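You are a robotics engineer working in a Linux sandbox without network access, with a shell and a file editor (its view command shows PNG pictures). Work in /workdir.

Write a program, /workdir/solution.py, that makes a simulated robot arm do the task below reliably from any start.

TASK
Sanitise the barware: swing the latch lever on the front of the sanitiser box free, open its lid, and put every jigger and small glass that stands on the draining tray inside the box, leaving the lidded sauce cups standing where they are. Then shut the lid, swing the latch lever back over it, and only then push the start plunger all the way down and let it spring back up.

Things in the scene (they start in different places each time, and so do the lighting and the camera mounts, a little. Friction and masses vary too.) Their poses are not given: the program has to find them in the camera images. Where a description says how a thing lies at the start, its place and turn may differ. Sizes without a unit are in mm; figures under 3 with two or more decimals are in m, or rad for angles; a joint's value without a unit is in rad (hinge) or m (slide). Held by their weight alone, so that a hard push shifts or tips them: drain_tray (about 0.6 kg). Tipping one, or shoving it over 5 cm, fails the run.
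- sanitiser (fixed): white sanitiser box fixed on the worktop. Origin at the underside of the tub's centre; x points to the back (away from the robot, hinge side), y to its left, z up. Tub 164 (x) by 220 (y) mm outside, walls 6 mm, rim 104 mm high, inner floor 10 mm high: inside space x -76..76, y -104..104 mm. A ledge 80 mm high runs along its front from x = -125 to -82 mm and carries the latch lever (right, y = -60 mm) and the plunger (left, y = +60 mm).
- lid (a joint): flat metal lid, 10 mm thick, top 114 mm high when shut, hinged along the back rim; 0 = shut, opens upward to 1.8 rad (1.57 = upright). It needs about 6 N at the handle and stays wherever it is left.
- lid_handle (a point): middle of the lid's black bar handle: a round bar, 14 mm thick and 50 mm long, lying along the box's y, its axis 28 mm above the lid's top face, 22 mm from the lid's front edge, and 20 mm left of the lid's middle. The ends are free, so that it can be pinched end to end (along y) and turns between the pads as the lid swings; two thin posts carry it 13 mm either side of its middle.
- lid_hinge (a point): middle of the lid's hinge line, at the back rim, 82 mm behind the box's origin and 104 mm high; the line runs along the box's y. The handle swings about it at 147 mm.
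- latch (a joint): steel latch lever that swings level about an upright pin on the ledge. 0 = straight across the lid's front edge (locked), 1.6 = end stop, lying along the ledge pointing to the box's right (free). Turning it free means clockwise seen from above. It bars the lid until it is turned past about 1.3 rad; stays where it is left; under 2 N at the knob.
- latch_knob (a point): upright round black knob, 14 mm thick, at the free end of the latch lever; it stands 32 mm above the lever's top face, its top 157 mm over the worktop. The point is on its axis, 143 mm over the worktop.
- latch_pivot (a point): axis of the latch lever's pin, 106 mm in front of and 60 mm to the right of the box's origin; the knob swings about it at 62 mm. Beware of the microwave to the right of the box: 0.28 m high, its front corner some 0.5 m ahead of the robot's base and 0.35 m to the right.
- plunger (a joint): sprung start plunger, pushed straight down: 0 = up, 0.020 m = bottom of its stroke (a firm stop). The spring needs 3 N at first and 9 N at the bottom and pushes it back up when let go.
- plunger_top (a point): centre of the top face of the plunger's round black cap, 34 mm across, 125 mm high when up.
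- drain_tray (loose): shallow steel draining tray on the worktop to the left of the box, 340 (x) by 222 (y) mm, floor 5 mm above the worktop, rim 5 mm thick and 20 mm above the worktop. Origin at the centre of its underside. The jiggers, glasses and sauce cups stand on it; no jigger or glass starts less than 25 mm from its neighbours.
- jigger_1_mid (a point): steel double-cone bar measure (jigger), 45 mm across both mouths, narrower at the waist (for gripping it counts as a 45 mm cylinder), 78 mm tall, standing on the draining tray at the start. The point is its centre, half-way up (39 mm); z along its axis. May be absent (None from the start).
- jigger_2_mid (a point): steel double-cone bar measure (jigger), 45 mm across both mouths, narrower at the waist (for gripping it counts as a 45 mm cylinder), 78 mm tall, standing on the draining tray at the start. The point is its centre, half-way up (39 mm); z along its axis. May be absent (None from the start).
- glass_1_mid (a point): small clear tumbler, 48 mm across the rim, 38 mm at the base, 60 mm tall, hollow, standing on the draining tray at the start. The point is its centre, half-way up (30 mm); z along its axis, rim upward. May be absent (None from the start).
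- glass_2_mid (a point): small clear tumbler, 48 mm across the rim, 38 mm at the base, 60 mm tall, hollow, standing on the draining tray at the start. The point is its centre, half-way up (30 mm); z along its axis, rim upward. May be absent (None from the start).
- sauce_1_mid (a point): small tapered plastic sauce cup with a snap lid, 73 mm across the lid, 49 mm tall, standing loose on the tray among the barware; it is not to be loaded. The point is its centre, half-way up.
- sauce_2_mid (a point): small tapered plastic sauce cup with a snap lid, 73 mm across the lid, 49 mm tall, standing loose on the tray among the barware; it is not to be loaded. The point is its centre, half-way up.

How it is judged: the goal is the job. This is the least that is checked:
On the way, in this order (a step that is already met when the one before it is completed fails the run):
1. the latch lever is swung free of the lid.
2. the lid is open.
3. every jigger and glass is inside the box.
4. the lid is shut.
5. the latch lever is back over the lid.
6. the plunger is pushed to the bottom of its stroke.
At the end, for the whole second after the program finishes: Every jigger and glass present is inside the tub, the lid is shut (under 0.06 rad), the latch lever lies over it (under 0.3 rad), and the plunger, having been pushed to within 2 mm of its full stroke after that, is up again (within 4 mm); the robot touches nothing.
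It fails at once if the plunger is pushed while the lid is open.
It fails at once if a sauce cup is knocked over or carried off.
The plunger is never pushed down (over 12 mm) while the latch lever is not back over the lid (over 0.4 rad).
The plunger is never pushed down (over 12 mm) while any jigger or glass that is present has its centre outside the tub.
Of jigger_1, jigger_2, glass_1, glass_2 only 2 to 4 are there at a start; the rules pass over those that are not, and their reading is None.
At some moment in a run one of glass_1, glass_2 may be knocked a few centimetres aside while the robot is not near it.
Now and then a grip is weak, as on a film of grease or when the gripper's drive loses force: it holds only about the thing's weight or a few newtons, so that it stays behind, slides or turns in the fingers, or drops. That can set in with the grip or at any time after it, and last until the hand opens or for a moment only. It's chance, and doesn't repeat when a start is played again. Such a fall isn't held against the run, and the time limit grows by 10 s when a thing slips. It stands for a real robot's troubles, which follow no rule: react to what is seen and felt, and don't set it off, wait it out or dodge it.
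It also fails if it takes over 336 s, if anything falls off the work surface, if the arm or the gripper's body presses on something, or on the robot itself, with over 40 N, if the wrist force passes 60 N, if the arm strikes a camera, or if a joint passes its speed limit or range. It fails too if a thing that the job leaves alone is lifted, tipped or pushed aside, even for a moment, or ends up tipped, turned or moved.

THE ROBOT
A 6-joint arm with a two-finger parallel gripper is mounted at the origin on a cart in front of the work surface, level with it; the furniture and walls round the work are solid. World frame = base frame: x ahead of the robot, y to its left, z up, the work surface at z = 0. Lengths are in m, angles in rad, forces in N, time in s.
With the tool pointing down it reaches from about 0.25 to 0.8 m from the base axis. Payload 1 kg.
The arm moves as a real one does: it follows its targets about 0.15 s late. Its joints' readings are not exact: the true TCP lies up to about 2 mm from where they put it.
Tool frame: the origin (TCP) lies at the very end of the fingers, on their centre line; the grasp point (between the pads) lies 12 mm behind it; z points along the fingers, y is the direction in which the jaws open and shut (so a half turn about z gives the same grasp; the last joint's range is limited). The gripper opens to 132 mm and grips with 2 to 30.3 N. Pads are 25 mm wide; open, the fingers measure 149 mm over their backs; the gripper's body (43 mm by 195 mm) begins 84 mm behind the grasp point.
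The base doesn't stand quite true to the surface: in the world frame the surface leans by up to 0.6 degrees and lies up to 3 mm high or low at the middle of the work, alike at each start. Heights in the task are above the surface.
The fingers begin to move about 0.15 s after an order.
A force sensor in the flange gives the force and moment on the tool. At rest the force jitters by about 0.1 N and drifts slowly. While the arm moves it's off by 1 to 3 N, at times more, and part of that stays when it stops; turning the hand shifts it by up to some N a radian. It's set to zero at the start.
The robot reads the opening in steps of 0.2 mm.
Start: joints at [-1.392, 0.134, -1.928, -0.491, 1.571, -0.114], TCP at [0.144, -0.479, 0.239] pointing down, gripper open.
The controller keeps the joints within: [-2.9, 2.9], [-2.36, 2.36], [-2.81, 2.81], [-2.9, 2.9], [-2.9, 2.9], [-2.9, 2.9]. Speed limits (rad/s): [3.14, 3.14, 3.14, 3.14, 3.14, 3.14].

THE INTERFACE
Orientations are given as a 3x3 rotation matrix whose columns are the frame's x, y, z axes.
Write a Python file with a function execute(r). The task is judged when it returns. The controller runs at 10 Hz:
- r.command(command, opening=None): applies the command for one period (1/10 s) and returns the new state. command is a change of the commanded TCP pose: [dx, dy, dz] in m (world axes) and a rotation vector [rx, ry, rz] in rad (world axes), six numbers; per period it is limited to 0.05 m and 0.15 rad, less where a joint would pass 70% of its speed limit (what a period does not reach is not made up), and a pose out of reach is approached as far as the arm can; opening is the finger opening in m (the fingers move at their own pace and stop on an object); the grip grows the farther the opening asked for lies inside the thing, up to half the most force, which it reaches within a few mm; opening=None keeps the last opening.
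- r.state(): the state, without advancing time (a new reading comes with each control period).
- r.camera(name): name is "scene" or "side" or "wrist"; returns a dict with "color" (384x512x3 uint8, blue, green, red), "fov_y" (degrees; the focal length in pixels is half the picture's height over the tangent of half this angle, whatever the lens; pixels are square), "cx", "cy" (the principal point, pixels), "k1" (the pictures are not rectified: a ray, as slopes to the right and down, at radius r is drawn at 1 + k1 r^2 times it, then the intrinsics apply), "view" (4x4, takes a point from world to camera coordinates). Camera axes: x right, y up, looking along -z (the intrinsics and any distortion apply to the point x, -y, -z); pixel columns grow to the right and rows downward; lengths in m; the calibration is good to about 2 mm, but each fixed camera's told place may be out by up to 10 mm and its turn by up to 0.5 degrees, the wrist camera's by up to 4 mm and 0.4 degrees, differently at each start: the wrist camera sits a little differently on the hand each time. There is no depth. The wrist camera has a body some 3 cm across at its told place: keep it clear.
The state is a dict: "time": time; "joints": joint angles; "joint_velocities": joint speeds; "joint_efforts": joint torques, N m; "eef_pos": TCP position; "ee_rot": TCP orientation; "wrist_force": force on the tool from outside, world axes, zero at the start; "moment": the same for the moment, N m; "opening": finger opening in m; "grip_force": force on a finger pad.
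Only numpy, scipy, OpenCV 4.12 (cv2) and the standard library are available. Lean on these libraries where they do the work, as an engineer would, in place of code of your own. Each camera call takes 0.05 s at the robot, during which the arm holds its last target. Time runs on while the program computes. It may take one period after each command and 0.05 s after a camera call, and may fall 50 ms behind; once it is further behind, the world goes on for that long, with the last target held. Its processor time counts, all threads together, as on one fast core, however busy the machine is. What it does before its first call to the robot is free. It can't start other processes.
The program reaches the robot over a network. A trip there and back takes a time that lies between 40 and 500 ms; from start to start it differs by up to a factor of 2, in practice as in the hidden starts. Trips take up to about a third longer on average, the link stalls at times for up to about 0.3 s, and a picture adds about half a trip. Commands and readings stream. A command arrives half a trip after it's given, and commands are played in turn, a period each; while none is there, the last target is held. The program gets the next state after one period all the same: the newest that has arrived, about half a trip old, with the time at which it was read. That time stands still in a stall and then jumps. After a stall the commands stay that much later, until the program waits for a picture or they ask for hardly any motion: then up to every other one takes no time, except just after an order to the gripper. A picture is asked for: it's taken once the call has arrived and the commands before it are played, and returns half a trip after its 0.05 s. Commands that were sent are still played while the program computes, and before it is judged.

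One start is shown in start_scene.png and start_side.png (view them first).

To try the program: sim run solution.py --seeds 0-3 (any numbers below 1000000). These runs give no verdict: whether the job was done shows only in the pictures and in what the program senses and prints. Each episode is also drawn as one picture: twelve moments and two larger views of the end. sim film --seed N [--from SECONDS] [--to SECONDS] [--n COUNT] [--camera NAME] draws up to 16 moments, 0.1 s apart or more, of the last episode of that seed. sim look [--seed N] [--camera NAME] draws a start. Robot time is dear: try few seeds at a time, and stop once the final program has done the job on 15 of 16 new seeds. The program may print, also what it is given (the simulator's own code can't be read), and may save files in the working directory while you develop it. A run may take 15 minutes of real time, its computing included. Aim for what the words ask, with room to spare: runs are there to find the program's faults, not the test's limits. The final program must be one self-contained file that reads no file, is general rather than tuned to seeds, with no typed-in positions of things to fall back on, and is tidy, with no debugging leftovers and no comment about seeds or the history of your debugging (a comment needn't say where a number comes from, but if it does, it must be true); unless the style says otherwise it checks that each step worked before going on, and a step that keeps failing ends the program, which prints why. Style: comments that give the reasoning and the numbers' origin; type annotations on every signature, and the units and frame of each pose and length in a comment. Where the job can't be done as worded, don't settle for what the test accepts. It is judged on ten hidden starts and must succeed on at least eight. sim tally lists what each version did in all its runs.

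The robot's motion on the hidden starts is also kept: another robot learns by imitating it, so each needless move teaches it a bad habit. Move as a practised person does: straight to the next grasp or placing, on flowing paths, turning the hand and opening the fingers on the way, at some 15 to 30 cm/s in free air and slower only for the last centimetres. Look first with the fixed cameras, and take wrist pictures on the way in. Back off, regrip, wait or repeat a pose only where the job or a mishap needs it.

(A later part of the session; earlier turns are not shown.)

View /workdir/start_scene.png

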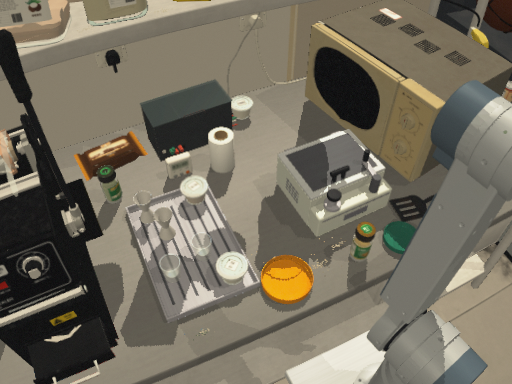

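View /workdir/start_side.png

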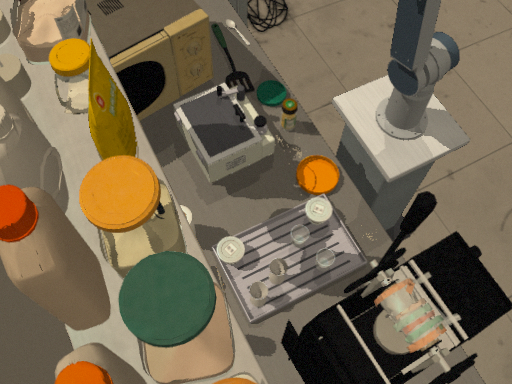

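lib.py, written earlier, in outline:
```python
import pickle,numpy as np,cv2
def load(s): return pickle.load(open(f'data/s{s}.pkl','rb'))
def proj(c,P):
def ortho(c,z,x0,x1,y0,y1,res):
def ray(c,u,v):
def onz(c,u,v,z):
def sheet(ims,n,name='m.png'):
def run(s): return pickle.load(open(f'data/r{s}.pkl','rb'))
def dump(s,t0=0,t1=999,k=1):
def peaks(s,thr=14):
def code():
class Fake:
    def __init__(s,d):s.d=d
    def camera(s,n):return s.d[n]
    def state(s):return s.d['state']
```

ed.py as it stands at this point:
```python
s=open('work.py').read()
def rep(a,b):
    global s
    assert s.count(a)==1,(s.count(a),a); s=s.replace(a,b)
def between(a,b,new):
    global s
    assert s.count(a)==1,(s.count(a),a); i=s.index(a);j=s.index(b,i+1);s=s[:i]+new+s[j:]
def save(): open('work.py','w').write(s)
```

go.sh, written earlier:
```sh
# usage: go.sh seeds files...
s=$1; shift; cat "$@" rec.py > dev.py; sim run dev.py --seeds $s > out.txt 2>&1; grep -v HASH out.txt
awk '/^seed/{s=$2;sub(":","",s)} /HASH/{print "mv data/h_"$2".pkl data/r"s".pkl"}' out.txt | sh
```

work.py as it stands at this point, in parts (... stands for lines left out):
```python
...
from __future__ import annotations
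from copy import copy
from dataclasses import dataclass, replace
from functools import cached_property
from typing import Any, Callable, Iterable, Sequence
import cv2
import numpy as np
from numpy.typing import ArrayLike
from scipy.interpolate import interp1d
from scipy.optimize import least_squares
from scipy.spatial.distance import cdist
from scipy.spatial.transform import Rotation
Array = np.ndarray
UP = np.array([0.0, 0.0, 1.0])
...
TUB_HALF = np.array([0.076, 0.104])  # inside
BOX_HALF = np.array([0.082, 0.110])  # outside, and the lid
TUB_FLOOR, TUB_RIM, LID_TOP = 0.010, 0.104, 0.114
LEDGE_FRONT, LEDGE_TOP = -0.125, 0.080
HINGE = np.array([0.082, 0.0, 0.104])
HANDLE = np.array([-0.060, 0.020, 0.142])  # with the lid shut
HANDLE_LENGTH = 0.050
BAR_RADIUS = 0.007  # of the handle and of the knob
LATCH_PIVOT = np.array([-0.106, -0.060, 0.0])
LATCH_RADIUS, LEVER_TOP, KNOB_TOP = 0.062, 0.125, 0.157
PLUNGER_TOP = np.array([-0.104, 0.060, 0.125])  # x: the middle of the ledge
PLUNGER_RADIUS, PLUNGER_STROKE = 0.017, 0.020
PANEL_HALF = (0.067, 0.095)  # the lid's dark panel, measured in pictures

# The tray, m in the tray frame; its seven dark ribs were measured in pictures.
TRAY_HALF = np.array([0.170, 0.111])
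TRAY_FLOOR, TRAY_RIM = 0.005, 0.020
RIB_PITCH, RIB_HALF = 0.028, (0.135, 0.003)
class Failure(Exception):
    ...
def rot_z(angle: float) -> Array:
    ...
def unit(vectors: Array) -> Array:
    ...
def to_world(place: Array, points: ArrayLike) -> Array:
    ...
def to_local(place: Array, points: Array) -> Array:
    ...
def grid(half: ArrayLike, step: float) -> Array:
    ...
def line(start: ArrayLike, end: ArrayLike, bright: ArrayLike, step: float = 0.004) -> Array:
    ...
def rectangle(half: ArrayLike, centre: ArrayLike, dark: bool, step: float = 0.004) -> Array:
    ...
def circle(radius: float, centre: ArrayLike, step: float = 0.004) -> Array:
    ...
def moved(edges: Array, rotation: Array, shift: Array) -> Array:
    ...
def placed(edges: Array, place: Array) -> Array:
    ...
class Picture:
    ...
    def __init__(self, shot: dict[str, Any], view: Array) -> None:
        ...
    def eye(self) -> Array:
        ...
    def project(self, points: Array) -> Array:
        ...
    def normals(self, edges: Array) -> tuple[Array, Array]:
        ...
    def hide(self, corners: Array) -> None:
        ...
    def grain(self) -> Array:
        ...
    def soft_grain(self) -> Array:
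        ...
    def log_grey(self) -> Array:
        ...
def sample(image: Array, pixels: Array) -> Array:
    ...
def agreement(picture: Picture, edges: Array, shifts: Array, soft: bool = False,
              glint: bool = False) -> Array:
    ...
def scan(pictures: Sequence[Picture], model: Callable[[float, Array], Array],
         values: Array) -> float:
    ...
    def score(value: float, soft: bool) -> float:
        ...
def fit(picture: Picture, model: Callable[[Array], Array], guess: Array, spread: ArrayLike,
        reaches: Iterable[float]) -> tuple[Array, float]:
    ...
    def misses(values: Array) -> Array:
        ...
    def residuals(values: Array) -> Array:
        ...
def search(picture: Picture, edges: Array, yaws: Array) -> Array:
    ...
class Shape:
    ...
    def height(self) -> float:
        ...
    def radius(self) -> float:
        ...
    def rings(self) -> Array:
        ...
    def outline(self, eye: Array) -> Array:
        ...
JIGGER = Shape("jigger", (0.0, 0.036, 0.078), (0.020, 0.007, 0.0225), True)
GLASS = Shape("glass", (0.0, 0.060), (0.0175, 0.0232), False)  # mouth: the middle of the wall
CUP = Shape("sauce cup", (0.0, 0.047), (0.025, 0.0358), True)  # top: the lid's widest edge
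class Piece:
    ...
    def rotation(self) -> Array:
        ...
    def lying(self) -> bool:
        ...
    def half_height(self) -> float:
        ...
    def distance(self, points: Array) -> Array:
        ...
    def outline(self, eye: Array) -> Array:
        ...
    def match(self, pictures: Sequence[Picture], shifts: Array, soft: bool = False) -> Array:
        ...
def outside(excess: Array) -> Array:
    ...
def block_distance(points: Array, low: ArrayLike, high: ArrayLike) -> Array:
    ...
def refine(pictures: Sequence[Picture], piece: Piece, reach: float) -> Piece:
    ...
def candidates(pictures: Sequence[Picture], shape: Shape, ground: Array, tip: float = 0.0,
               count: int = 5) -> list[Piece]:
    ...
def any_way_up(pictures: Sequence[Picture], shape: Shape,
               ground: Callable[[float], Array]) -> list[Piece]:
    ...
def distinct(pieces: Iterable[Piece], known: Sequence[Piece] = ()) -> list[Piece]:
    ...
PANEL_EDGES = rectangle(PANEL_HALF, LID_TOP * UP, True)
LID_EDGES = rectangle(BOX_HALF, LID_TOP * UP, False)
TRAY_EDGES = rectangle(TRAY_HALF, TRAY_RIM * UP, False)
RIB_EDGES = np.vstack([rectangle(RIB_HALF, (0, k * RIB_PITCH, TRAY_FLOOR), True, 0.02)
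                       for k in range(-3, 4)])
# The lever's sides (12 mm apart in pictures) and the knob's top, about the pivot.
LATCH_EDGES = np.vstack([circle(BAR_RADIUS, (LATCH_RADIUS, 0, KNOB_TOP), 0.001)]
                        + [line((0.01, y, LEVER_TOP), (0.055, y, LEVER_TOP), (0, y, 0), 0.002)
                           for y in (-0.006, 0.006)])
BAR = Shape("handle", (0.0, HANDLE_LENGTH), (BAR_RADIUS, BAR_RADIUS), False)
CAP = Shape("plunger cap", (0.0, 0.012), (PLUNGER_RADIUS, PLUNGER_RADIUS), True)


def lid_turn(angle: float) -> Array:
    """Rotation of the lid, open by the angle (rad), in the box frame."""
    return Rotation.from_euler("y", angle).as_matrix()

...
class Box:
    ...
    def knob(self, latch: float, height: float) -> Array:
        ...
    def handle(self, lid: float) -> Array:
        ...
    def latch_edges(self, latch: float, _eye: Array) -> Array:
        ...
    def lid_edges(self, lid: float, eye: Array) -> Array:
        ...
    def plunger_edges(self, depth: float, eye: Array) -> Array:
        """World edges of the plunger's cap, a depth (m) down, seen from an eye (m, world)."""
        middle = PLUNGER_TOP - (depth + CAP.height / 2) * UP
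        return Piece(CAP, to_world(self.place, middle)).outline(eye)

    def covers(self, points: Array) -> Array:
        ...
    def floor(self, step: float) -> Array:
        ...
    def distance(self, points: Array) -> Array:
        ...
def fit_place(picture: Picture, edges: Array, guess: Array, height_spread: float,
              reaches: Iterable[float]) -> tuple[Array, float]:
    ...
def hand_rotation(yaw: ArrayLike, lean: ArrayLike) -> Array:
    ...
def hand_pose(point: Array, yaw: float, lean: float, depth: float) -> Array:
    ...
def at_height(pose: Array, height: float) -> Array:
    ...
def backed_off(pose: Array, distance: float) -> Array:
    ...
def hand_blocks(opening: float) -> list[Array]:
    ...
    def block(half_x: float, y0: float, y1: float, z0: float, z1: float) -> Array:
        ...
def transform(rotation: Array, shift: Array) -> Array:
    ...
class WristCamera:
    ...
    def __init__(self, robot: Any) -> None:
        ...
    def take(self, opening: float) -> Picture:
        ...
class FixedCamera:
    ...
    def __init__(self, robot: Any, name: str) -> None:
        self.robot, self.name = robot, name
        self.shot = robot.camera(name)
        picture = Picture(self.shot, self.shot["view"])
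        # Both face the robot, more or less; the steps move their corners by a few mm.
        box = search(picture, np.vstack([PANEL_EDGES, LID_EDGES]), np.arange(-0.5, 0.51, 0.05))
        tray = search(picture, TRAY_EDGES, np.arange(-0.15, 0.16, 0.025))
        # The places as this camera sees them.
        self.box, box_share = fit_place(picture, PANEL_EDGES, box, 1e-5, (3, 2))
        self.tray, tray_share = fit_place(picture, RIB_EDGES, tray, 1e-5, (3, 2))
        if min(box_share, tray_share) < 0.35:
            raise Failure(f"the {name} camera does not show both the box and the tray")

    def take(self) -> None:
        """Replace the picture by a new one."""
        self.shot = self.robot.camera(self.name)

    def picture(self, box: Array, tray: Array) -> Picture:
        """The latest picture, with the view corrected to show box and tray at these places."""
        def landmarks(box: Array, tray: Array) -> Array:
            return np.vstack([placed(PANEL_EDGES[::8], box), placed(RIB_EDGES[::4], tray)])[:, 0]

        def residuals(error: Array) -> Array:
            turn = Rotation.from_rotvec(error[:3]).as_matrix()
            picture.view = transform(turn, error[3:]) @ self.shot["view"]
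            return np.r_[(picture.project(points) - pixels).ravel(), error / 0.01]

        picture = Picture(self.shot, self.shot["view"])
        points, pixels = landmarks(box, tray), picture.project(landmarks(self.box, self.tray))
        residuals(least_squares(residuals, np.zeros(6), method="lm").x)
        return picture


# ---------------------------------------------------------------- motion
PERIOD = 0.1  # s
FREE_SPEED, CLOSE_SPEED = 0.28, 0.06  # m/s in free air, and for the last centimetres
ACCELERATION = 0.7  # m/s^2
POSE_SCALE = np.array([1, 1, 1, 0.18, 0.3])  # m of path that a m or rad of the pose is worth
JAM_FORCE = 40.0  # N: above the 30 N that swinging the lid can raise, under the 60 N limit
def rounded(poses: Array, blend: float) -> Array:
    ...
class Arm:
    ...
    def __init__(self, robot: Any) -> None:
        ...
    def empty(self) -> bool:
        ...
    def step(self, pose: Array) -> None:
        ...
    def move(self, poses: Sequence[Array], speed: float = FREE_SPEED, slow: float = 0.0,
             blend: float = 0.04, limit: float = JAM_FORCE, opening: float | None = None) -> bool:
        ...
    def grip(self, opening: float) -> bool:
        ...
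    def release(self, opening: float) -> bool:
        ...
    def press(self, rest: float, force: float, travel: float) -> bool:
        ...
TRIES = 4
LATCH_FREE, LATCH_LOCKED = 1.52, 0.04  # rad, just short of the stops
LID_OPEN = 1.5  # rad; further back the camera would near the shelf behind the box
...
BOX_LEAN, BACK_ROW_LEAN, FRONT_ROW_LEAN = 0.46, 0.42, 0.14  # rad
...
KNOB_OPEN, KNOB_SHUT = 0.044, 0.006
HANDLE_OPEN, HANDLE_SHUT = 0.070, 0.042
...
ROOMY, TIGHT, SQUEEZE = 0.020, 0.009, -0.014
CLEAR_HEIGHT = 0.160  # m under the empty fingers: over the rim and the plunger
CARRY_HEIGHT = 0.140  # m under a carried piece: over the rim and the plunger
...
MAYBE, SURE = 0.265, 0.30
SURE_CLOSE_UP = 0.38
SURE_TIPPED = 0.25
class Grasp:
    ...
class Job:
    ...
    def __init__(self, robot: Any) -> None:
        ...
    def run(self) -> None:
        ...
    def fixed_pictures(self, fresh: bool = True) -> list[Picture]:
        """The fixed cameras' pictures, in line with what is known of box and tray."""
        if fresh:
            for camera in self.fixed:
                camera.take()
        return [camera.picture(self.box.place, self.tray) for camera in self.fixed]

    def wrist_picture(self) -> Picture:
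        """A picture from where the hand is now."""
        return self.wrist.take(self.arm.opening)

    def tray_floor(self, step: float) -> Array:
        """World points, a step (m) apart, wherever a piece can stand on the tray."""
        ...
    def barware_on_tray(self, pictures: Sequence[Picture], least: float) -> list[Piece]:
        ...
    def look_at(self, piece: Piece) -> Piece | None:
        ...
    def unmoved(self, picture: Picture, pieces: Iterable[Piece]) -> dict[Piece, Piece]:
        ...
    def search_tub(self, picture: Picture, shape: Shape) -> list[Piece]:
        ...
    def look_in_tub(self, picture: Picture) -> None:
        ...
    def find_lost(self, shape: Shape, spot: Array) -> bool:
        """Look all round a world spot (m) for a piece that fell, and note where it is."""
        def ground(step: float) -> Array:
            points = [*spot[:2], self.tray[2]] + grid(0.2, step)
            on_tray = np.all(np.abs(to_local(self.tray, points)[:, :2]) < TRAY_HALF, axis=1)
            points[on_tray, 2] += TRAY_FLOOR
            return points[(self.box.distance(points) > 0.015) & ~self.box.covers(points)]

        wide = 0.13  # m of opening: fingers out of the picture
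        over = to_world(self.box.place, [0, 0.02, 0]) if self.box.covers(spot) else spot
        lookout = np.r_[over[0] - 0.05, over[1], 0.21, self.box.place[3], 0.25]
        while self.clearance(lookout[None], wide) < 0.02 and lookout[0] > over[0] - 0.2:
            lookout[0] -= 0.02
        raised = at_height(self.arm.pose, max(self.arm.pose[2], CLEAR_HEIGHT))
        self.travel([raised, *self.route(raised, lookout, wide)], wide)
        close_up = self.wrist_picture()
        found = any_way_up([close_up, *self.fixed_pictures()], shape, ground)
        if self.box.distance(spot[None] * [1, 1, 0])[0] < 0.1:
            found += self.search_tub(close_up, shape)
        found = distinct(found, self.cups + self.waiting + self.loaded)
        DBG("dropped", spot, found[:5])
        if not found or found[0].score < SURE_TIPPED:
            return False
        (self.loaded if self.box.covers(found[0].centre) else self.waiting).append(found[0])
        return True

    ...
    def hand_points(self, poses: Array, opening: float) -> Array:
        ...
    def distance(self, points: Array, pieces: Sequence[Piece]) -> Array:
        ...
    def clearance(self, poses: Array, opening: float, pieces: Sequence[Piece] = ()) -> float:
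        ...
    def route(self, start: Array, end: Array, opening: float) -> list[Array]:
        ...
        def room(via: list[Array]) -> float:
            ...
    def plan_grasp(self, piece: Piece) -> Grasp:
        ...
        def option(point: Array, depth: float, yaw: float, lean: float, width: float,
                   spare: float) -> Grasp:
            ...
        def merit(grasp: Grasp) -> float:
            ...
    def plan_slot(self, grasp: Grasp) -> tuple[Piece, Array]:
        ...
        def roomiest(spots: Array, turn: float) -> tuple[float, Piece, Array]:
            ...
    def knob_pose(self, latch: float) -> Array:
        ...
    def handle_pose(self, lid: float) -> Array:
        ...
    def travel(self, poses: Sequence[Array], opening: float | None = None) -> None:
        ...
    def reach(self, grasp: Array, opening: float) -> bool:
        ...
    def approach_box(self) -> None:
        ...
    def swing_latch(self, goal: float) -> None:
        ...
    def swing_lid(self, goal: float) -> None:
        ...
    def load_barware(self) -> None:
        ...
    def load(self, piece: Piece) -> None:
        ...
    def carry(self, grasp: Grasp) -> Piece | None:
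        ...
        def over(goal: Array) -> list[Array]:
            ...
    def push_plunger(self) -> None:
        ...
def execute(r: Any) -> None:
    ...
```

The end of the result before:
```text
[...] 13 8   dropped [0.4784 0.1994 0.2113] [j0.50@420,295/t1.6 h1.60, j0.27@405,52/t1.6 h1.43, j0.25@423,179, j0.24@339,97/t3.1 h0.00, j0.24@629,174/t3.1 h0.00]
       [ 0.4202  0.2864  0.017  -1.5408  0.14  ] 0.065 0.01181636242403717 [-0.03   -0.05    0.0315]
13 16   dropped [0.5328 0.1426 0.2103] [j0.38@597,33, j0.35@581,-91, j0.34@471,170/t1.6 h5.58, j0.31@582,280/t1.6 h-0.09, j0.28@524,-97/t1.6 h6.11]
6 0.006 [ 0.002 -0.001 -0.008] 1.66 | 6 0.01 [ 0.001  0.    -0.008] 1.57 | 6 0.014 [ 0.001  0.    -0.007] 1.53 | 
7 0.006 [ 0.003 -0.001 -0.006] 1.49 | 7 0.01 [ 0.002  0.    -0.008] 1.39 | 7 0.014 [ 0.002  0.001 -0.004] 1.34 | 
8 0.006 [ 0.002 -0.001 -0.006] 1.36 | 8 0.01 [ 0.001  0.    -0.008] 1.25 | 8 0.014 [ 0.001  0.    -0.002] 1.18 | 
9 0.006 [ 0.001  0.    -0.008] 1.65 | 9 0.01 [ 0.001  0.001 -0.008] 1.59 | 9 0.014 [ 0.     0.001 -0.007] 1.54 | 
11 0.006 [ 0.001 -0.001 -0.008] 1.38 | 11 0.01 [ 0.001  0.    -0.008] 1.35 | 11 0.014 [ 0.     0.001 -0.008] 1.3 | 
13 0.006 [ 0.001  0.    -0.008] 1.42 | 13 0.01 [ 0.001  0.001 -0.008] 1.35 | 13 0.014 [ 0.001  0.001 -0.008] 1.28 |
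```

```bash
cd /workdir; python3 - <<'E'
from lib import *
m=code();m.DBG=lambda*a:0;I=[]
for s in(6,9):
    j,f,P=job(m,s)
    for k in(3,-2,-1,-5):
        f.d['wrist']=P[k][1];p=j.wrist.take(P[k][2]['opening']);uv=p.project(m.placed(m.circle(.017,m.PLUNGER_TOP),j.box.place)[:,0]);c=uv.mean(0)
        im=cv2.resize(cv2.convertScaleAbs(cv2.getRectSubPix(P[k][1]['color'],(100,100),tuple(c)),alpha=2),None,fx=4,fy=4,interpolation=cv2.INTER_CUBIC)
        for u in uv:cv2.circle(im,tuple(((u-c)*4+199.5).astype(int).tolist()),1,(0,0,255))
        I.append(im)
sheet(I,4)
for s in(6,7,8,9,11,13):
    j,f,P=job(m,s);ps=[]
    for k in(3,-2,-1):f.d['wrist']=P[k][1];ps.append(j.wrist.take(P[k][2]['opening']))
    print([ (m.fit(p,lambda q:m.placed(m.moved(m.circle(.017,(0,0,0),.001)*q[2]/.017,np.eye(3),np.r_[q[:2],.125]),j.box.place),np.array([-.103,.06,.017]),[.003]*3,(5,3,2))[0]*1e3).round(1) for p in ps])
E
```

View /workdir/m.png

```text
[array([-103.8,   55.8,   17.9]), array([-100.2,   55.4,   16.5]), array([-99.5,  57.7,  16.5])]
[array([-103.1,   57. ,   18.1]), array([-103.4,   59.6,   16.4]), array([-99.4,  58. ,  16.7])]
[array([-103.,   60.,   17.]), array([-101.9,   56. ,   17.4]), array([-100.7,   57.7,   16.6])]
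[array([-104.2,   55.6,   17.6]), array([-102.5,   56.2,   17.8]), array([-100.3,   58. ,   16.6])]
[array([-103.,   60.,   17.]), array([-101.4,   56.2,   17. ]), array([-100.8,   57.8,   16.7])]
[array([-102.9,   57.5,   18.5]), array([-101.1,   56.7,   16.8]), array([-100.1,   58.1,   16.6])]
```

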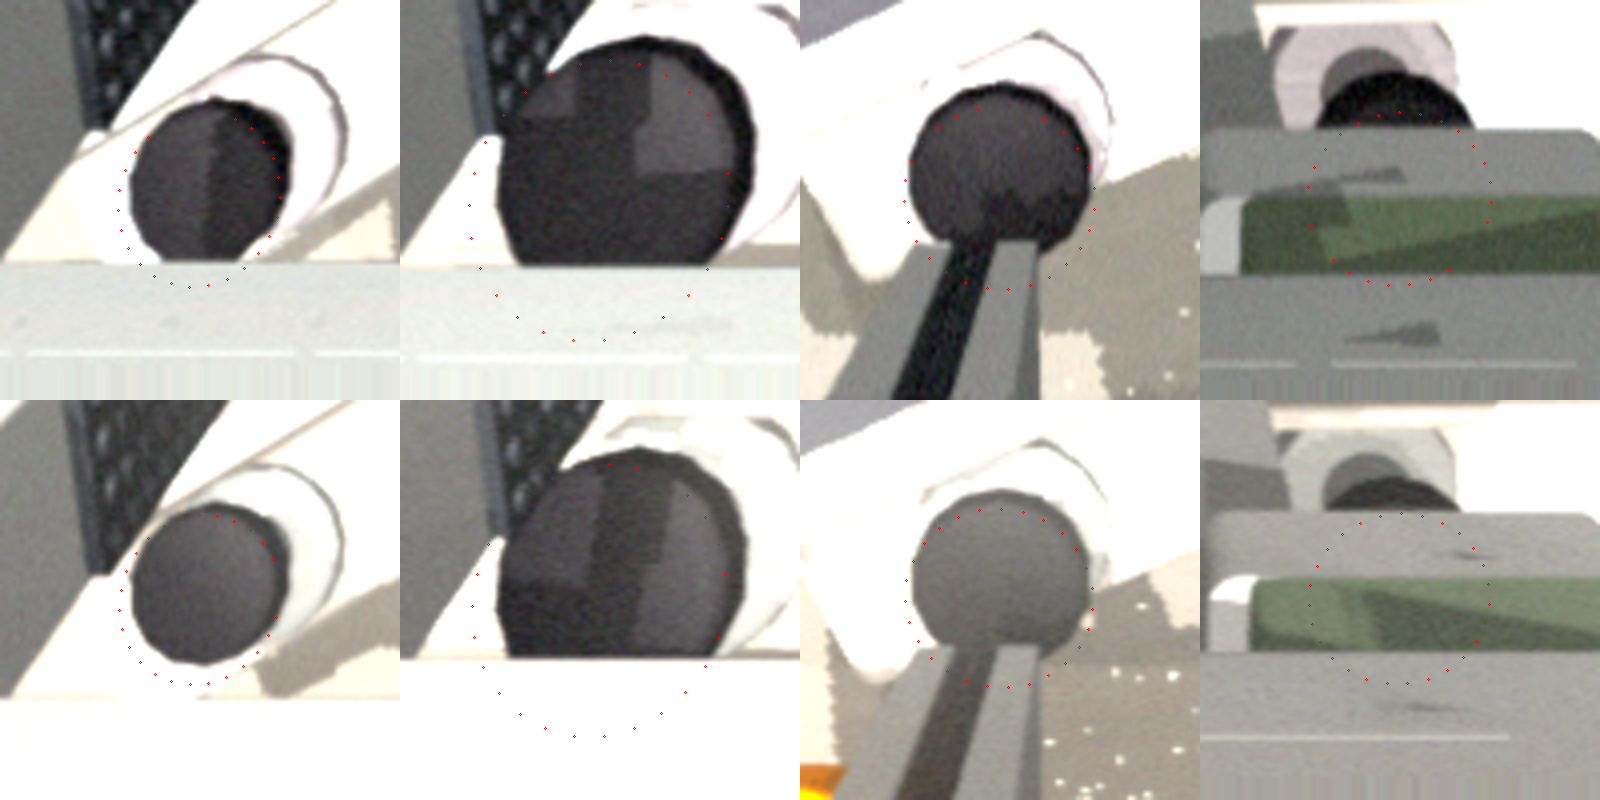

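```bash
cd /workdir; python3 - <<'E'
from ed import *
rep("[-0.104, 0.060, 0.125]","[-0.1035, 0.060, 0.125]")
rep("        middle = PLUNGER_TOP - (depth + CAP.height / 2) * UP\n","        middle = PLUNGER_TOP - (depth + 0.011) * UP  # a dome: in pictures it is widest here\n")
rep('(0.0, 0.012), (PLUNGER','(0.0, 0.006), (PLUNGER')
between("    def take(self) -> None:","        def landmarks",'''    def picture(self, box: Array, tray: Array, fresh: bool) -> Picture:
        """A fresh picture, or the first, corrected to show box and tray at these places."""
''')
rep('''transform(turn, error[3:]) @ self.shot["view"]''','''transform(turn, error[3:]) @ shot["view"]''')
rep('''        picture = Picture(self.shot, self.shot["view"])
        points,''','''        shot = self.robot.camera(self.name) if fresh else self.first
        picture = Picture(shot, shot["view"])
        points,''')
rep('''        self.shot = robot.camera(name)
        picture = Picture(self.shot, self.shot["view"])''','''        self.first = robot.camera(name)
        picture = Picture(self.first, self.first["view"])''')
between('''        """The fixed cameras' pictures''',"    def wrist_picture",'''        """The fixed cameras' pictures, of now or of the start, in line with box and tray."""
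        return [camera.picture(self.box.place, self.tray, fresh) for camera in self.fixed]

''')
between("        if self.box.distance(spot[None]","        found = distinct(found, self.cups +",'''        before = self.fixed_pictures(fresh=False)
        for piece in found:
            if piece.tip:  # nothing lay about at the start, so what matched then is clutter
                piece.score -= 0.5 * max(piece.match(before, np.zeros((1, 3)))[0], 0)
        if self.box.distance(spot[None] * [1, 1, 0])[0] < 0.1:
            doubt = 0.0 if self.box.covers(spot) else 0.12  # it would have had to bounce in
            found += [replace(piece, score=piece.score - doubt)
                      for piece in self.search_tub(close_up, shape)]
''')
save()
E
time sh go.sh 20-27 work.py dbg.py | grep -v -e trayfit -e 'tray 1'
```

```text
seed 20: ran (63.79 s, 2.12 s of it while the program computed)
  peaks (forces smoothed over 0.04 s; joint_speed as a share of its limit): {'wrist_N': 32.34, 'joint_speed': 0.45}
  printed:
       tray 2 [g0.51@532,264, j0.45@425,192, g0.43@629,285, j0.32@621,160]
       box [ 0.5488 -0.1247  0.0002  0.0107] [-0.0082  0.0092  0.    ] 1.0 0.12
       lid 1.5
       again [g0.56@524,271, j0.50@419,199, g0.50@621,293, j0.45@614,170]
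       load j0.50@419,199 [0.4274 0.1994 0.0547 0.0107 0.42  ] 0.065 0.019 15.5167
       again [g0.03@524,276, g0.55@621,294, j0.50@613,169]
       load j0.50@613,169 [0.6213 0.1691 0.0547 0.0107 0.42  ] 0.065 0.0274 23.1
       again [g0.56@622,293, g0.54@525,271]
       load g0.54@525,271 [0.5282 0.2712 0.0352 0.0107 0.14  ] 0.0664 0.0274 30.3583
       again [g0.57@622,293]
       load g0.57@622,293 [0.6244 0.2947 0.0352 0.4607 0.14  ] 0.0664 0.0145 38.7167
       again [j0.51@585,-173, j0.53@581,-73, g0.58@512,-177]
       tray 2 [j0.22@454,179, j0.19@647,187]
       lid -0.02
       plunger -2.2361 True 0.0224
       up 0.0032
    Done: 4 pieces loaded, the lid latched, the plunger pushed.
seed 21: ran (53.53 s, 1.49 s of it while the program computed)
  peaks (forces smoothed over 0.04 s; joint_speed as a share of its limit): {'wrist_N': 26.28, 'joint_speed': 0.46}
  printed:
       tray 2 [g0.51@464,213, g0.38@630,269, j0.36@586,189]
       box [ 0.6166 -0.1241  0.0001 -0.1644] [-0.0005 -0.0003  0.    ] 0.9924 0.152
       lid 1.5
       again [g0.28@463,214, g0.63@630,269, j0.68@585,190]
       load j0.68@585,190 [ 0.5929  0.1883  0.0547 -0.1644  0.42  ] 0.065 0.0229 14.8333
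       again [g0.64@630,269, g0.58@464,212]
       load g0.58@464,212 [ 0.4724  0.2103  0.0367 -0.1644  0.42  ] 0.0664 0.0174 22.6417
       again [g0.59@630,268]
       load g0.59@630,268 [ 0.6331  0.2676  0.0352 -0.1644  0.14  ] 0.0664 0.0277 29.9333
       again [j0.58@642,-178, g0.66@658,-79]
       tray 2 []
       lid -0.012
       plunger 0.2284 True 0.0215
       up 0.004
    Done: 3 pieces loaded, the lid latched, the plunger pushed.
seed 22: ran (63.53 s, 1.88 s of it while the program computed)
  peaks (forces smoothed over 0.04 s; joint_speed as a share of its limit): {'wrist_N': 28.09, 'joint_speed': 0.45}
  printed:
       tray 2 [j0.41@596,178, g0.40@407,186, j0.35@536,249, g0.34@627,248]
       box [ 0.5754 -0.1635  0.      0.066 ] [ 0.0118 -0.0049  0.    ] 0.9779 0.12
       lid 1.5
       again [j0.65@610,177, g0.06@424,188, j0.56@547,249, g0.57@638,247]
       load j0.56@547,249 [0.5555 0.2497 0.0547 0.066  0.42  ] 0.065 0.0172 15.7833
       again [j0.57@609,178, g0.56@637,247, g0.00@408,170]
       load j0.57@609,178 [0.6158 0.182  0.0547 0.516  0.42  ] 0.065 0.0159 23.7
       again [g0.00@627,237, g0.57@418,183]
       load g0.57@418,183 [0.421  0.1831 0.0352 0.066  0.14  ] 0.0664 0.0202 31.1
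       again [g0.60@638,246]
       load g0.60@638,246 [0.6407 0.2466 0.0352 0.066  0.14  ] 0.0664 0.0324 39.05
       again [j0.58@613,-210, j0.63@607,-113, g0.57@543,-215]
       tray 2 []
       lid -0.016
       plunger -0.1571 True 0.0222
       up 0.0032
    Done: 4 pieces loaded, the lid latched, the plunger pushed.
seed 23: ran (45.14 s, 1.31 s of it while the program computed)
  peaks (forces smoothed over 0.04 s; joint_speed as a share of its limit): {'wrist_N': 43.11, 'joint_speed': 0.45}
  printed:
       tray 2 [g0.48@491,203, j0.32@608,248, j0.21@648,266]
       box [ 0.532  -0.1059 -0.0008 -0.1563] [0.0026 0.0017 0.    ] 0.9773 0.152
       lid 1.5
       again [g0.27@493,203, j0.60@611,248]
       load j0.60@611,248 [ 0.6189  0.2471  0.0547 -0.1563  0.42  ] 0.065 0.0547 15.175
       again [g0.56@494,204]
       load g0.56@494,204 [ 0.5024  0.203   0.0367 -0.1563  0.42  ] 0.0664 0.0294 22.9583
       tray 2 []
       lid -0.012
       plunger -0.0324 True 0.0213
       up 0.0024
    Done: 2 pieces loaded, the lid latched, the plunger pushed.
seed 24: ran (45.26 s, 1.61 s of it while the program computed)
  peaks (forces smoothed over 0.04 s; joint_speed as a share of its limit): {'wrist_N': 29.62, 'joint_speed': 0.45}
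  printed:
       tray 2 [g0.55@640,252, j0.42@591,173]
       box [ 0.5902 -0.157   0.0007  0.0051] [-0.002  -0.0009  0.    ] 1.0 0.152
       lid 1.5
       again [g0.63@640,252, j0.56@592,172]
       load j0.56@592,172 [0.5997 0.1722 0.0547 0.0051 0.42  ] 0.065 0.0251 15.0667
       again [g0.61@640,251]
       load g0.61@640,251 [0.6486 0.2513 0.0367 0.0051 0.42  ] 0.0664 0.0313 22.6083
       tray 2 [j0.16@399,168]
       lid -0.02
       plunger -0.249 True 0.0226
       up 0.0032
    Done: 2 pieces loaded, the lid latched, the plunger pushed.
seed 25: ran (36.79 s, 3.62 s of it while the program computed)
  peaks (forces smoothed over 0.04 s; joint_speed as a share of its limit): {'wrist_N': 23.9, 'joint_speed': 0.44}
  printed:
       tray 2 [g0.48@407,277, g0.43@611,196, j0.40@541,168]
       box [ 0.5645 -0.1668  0.0001 -0.0483] [ 0.0106 -0.0025  0.    ] 0.9926 -0.016
       lid 1.5
       again [g0.04@411,272, g0.63@619,196, j0.56@549,167]
       load j0.56@549,167 [ 0.5574  0.1662  0.0547 -0.0483  0.42  ] 0.065 0.025 15.525
       again [g0.70@620,195, g0.59@414,274]
       load g0.59@414,274 [0.4214 0.2776 0.0367 0.4017 0.42  ] 0.0664 0.0146 23.675
       again [g0.59@619,195, j0.20@588,277]
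       dropped [0.5845 0.2754 0.0454] [j0.23@543,469, j0.21@649,123, j0.20@595,475, j0.18@752,384/t1.6 h1.66, j0.13@572,274/t1.6 h0.15]
    Stopped: a jigger is no longer to be seen.
seed 26: ran (57.68 s, 2.06 s of it while the program computed)
  peaks (forces smoothed over 0.04 s; joint_speed as a share of its limit): {'wrist_N': 34.63, 'joint_speed': 0.45}
  printed:
       tray 2 [g0.47@414,216, g0.46@436,297, j0.33@544,288]
       box [ 0.5953 -0.126  -0.0002  0.0833] [ 0.0034 -0.0105  0.    ] 0.9853 0.2
       lid 1.5
       again [g0.10@426,216, g0.51@435,290, j0.53@546,282]
       load j0.53@546,282 [0.5538 0.283  0.0547 0.0833 0.42  ] 0.065 0.026 15.9
       again [g0.48@437,291, g0.54@415,209]
       load g0.54@415,209 [0.4229 0.2097 0.0367 0.0833 0.42  ] 0.0664 0.0159 24.15
       again [g0.51@436,290]
       load g0.51@436,290 [0.4389 0.2898 0.0352 0.0833 0.14  ] 0.0664 0.0152 32.125
       again [j0.54@633,-173, g0.58@626,-77]
       tray 2 []
       lid -0.016
       plunger -0.7427 True 0.0217
       up 0.0032
    Done: 3 pieces loaded, the lid latched, the plunger pushed.
seed 27: ran (43.87 s, 1.52 s of it while the program computed)
  peaks (forces smoothed over 0.04 s; joint_speed as a share of its limit): {'wrist_N': 38.77, 'joint_speed': 0.45}
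  printed:
       tray 2 [j0.40@628,188, j0.38@544,196]
       box [ 0.5692 -0.081  -0.0001 -0.0693] [ 0.0047 -0.0104  0.    ] 0.9851 0.232
       lid 1.5
       again [j0.50@634,180, j0.55@548,188]
       load j0.55@548,188 [ 0.5561  0.1846  0.0547 -0.3693  0.42  ] 0.065 0.015 14.9333
       again [j0.58@634,180]
       load j0.58@634,180 [ 0.6426  0.1796  0.0547 -0.0693  0.42  ] 0.065 0.0319 22.175
       tray 2 []
       lid -0.012
       plunger 0.343 True 0.0217
       up 0.0024
    Done: 2 pieces loaded, the lid latched, the plunger pushed.
seed 20 drawn, picture: /workdir/pics/film_40_20.png
seed 21 drawn, picture: /workdir/pics/film_40_21.png
seed 22 drawn, picture: /workdir/pics/film_40_22.png
seed 23 drawn, picture: /workdir/pics/film_40_23.png
seed 24 drawn, picture: /workdir/pics/film_40_24.png
seed 25 drawn, picture: /workdir/pics/film_40_25.png
seed 26 drawn, picture: /workdir/pics/film_40_26.png
seed 27 drawn, picture: /workdir/pics/film_40_27.png
8 run

real	3m49.291s
user	0m0.055s
sys	0m0.022s
```

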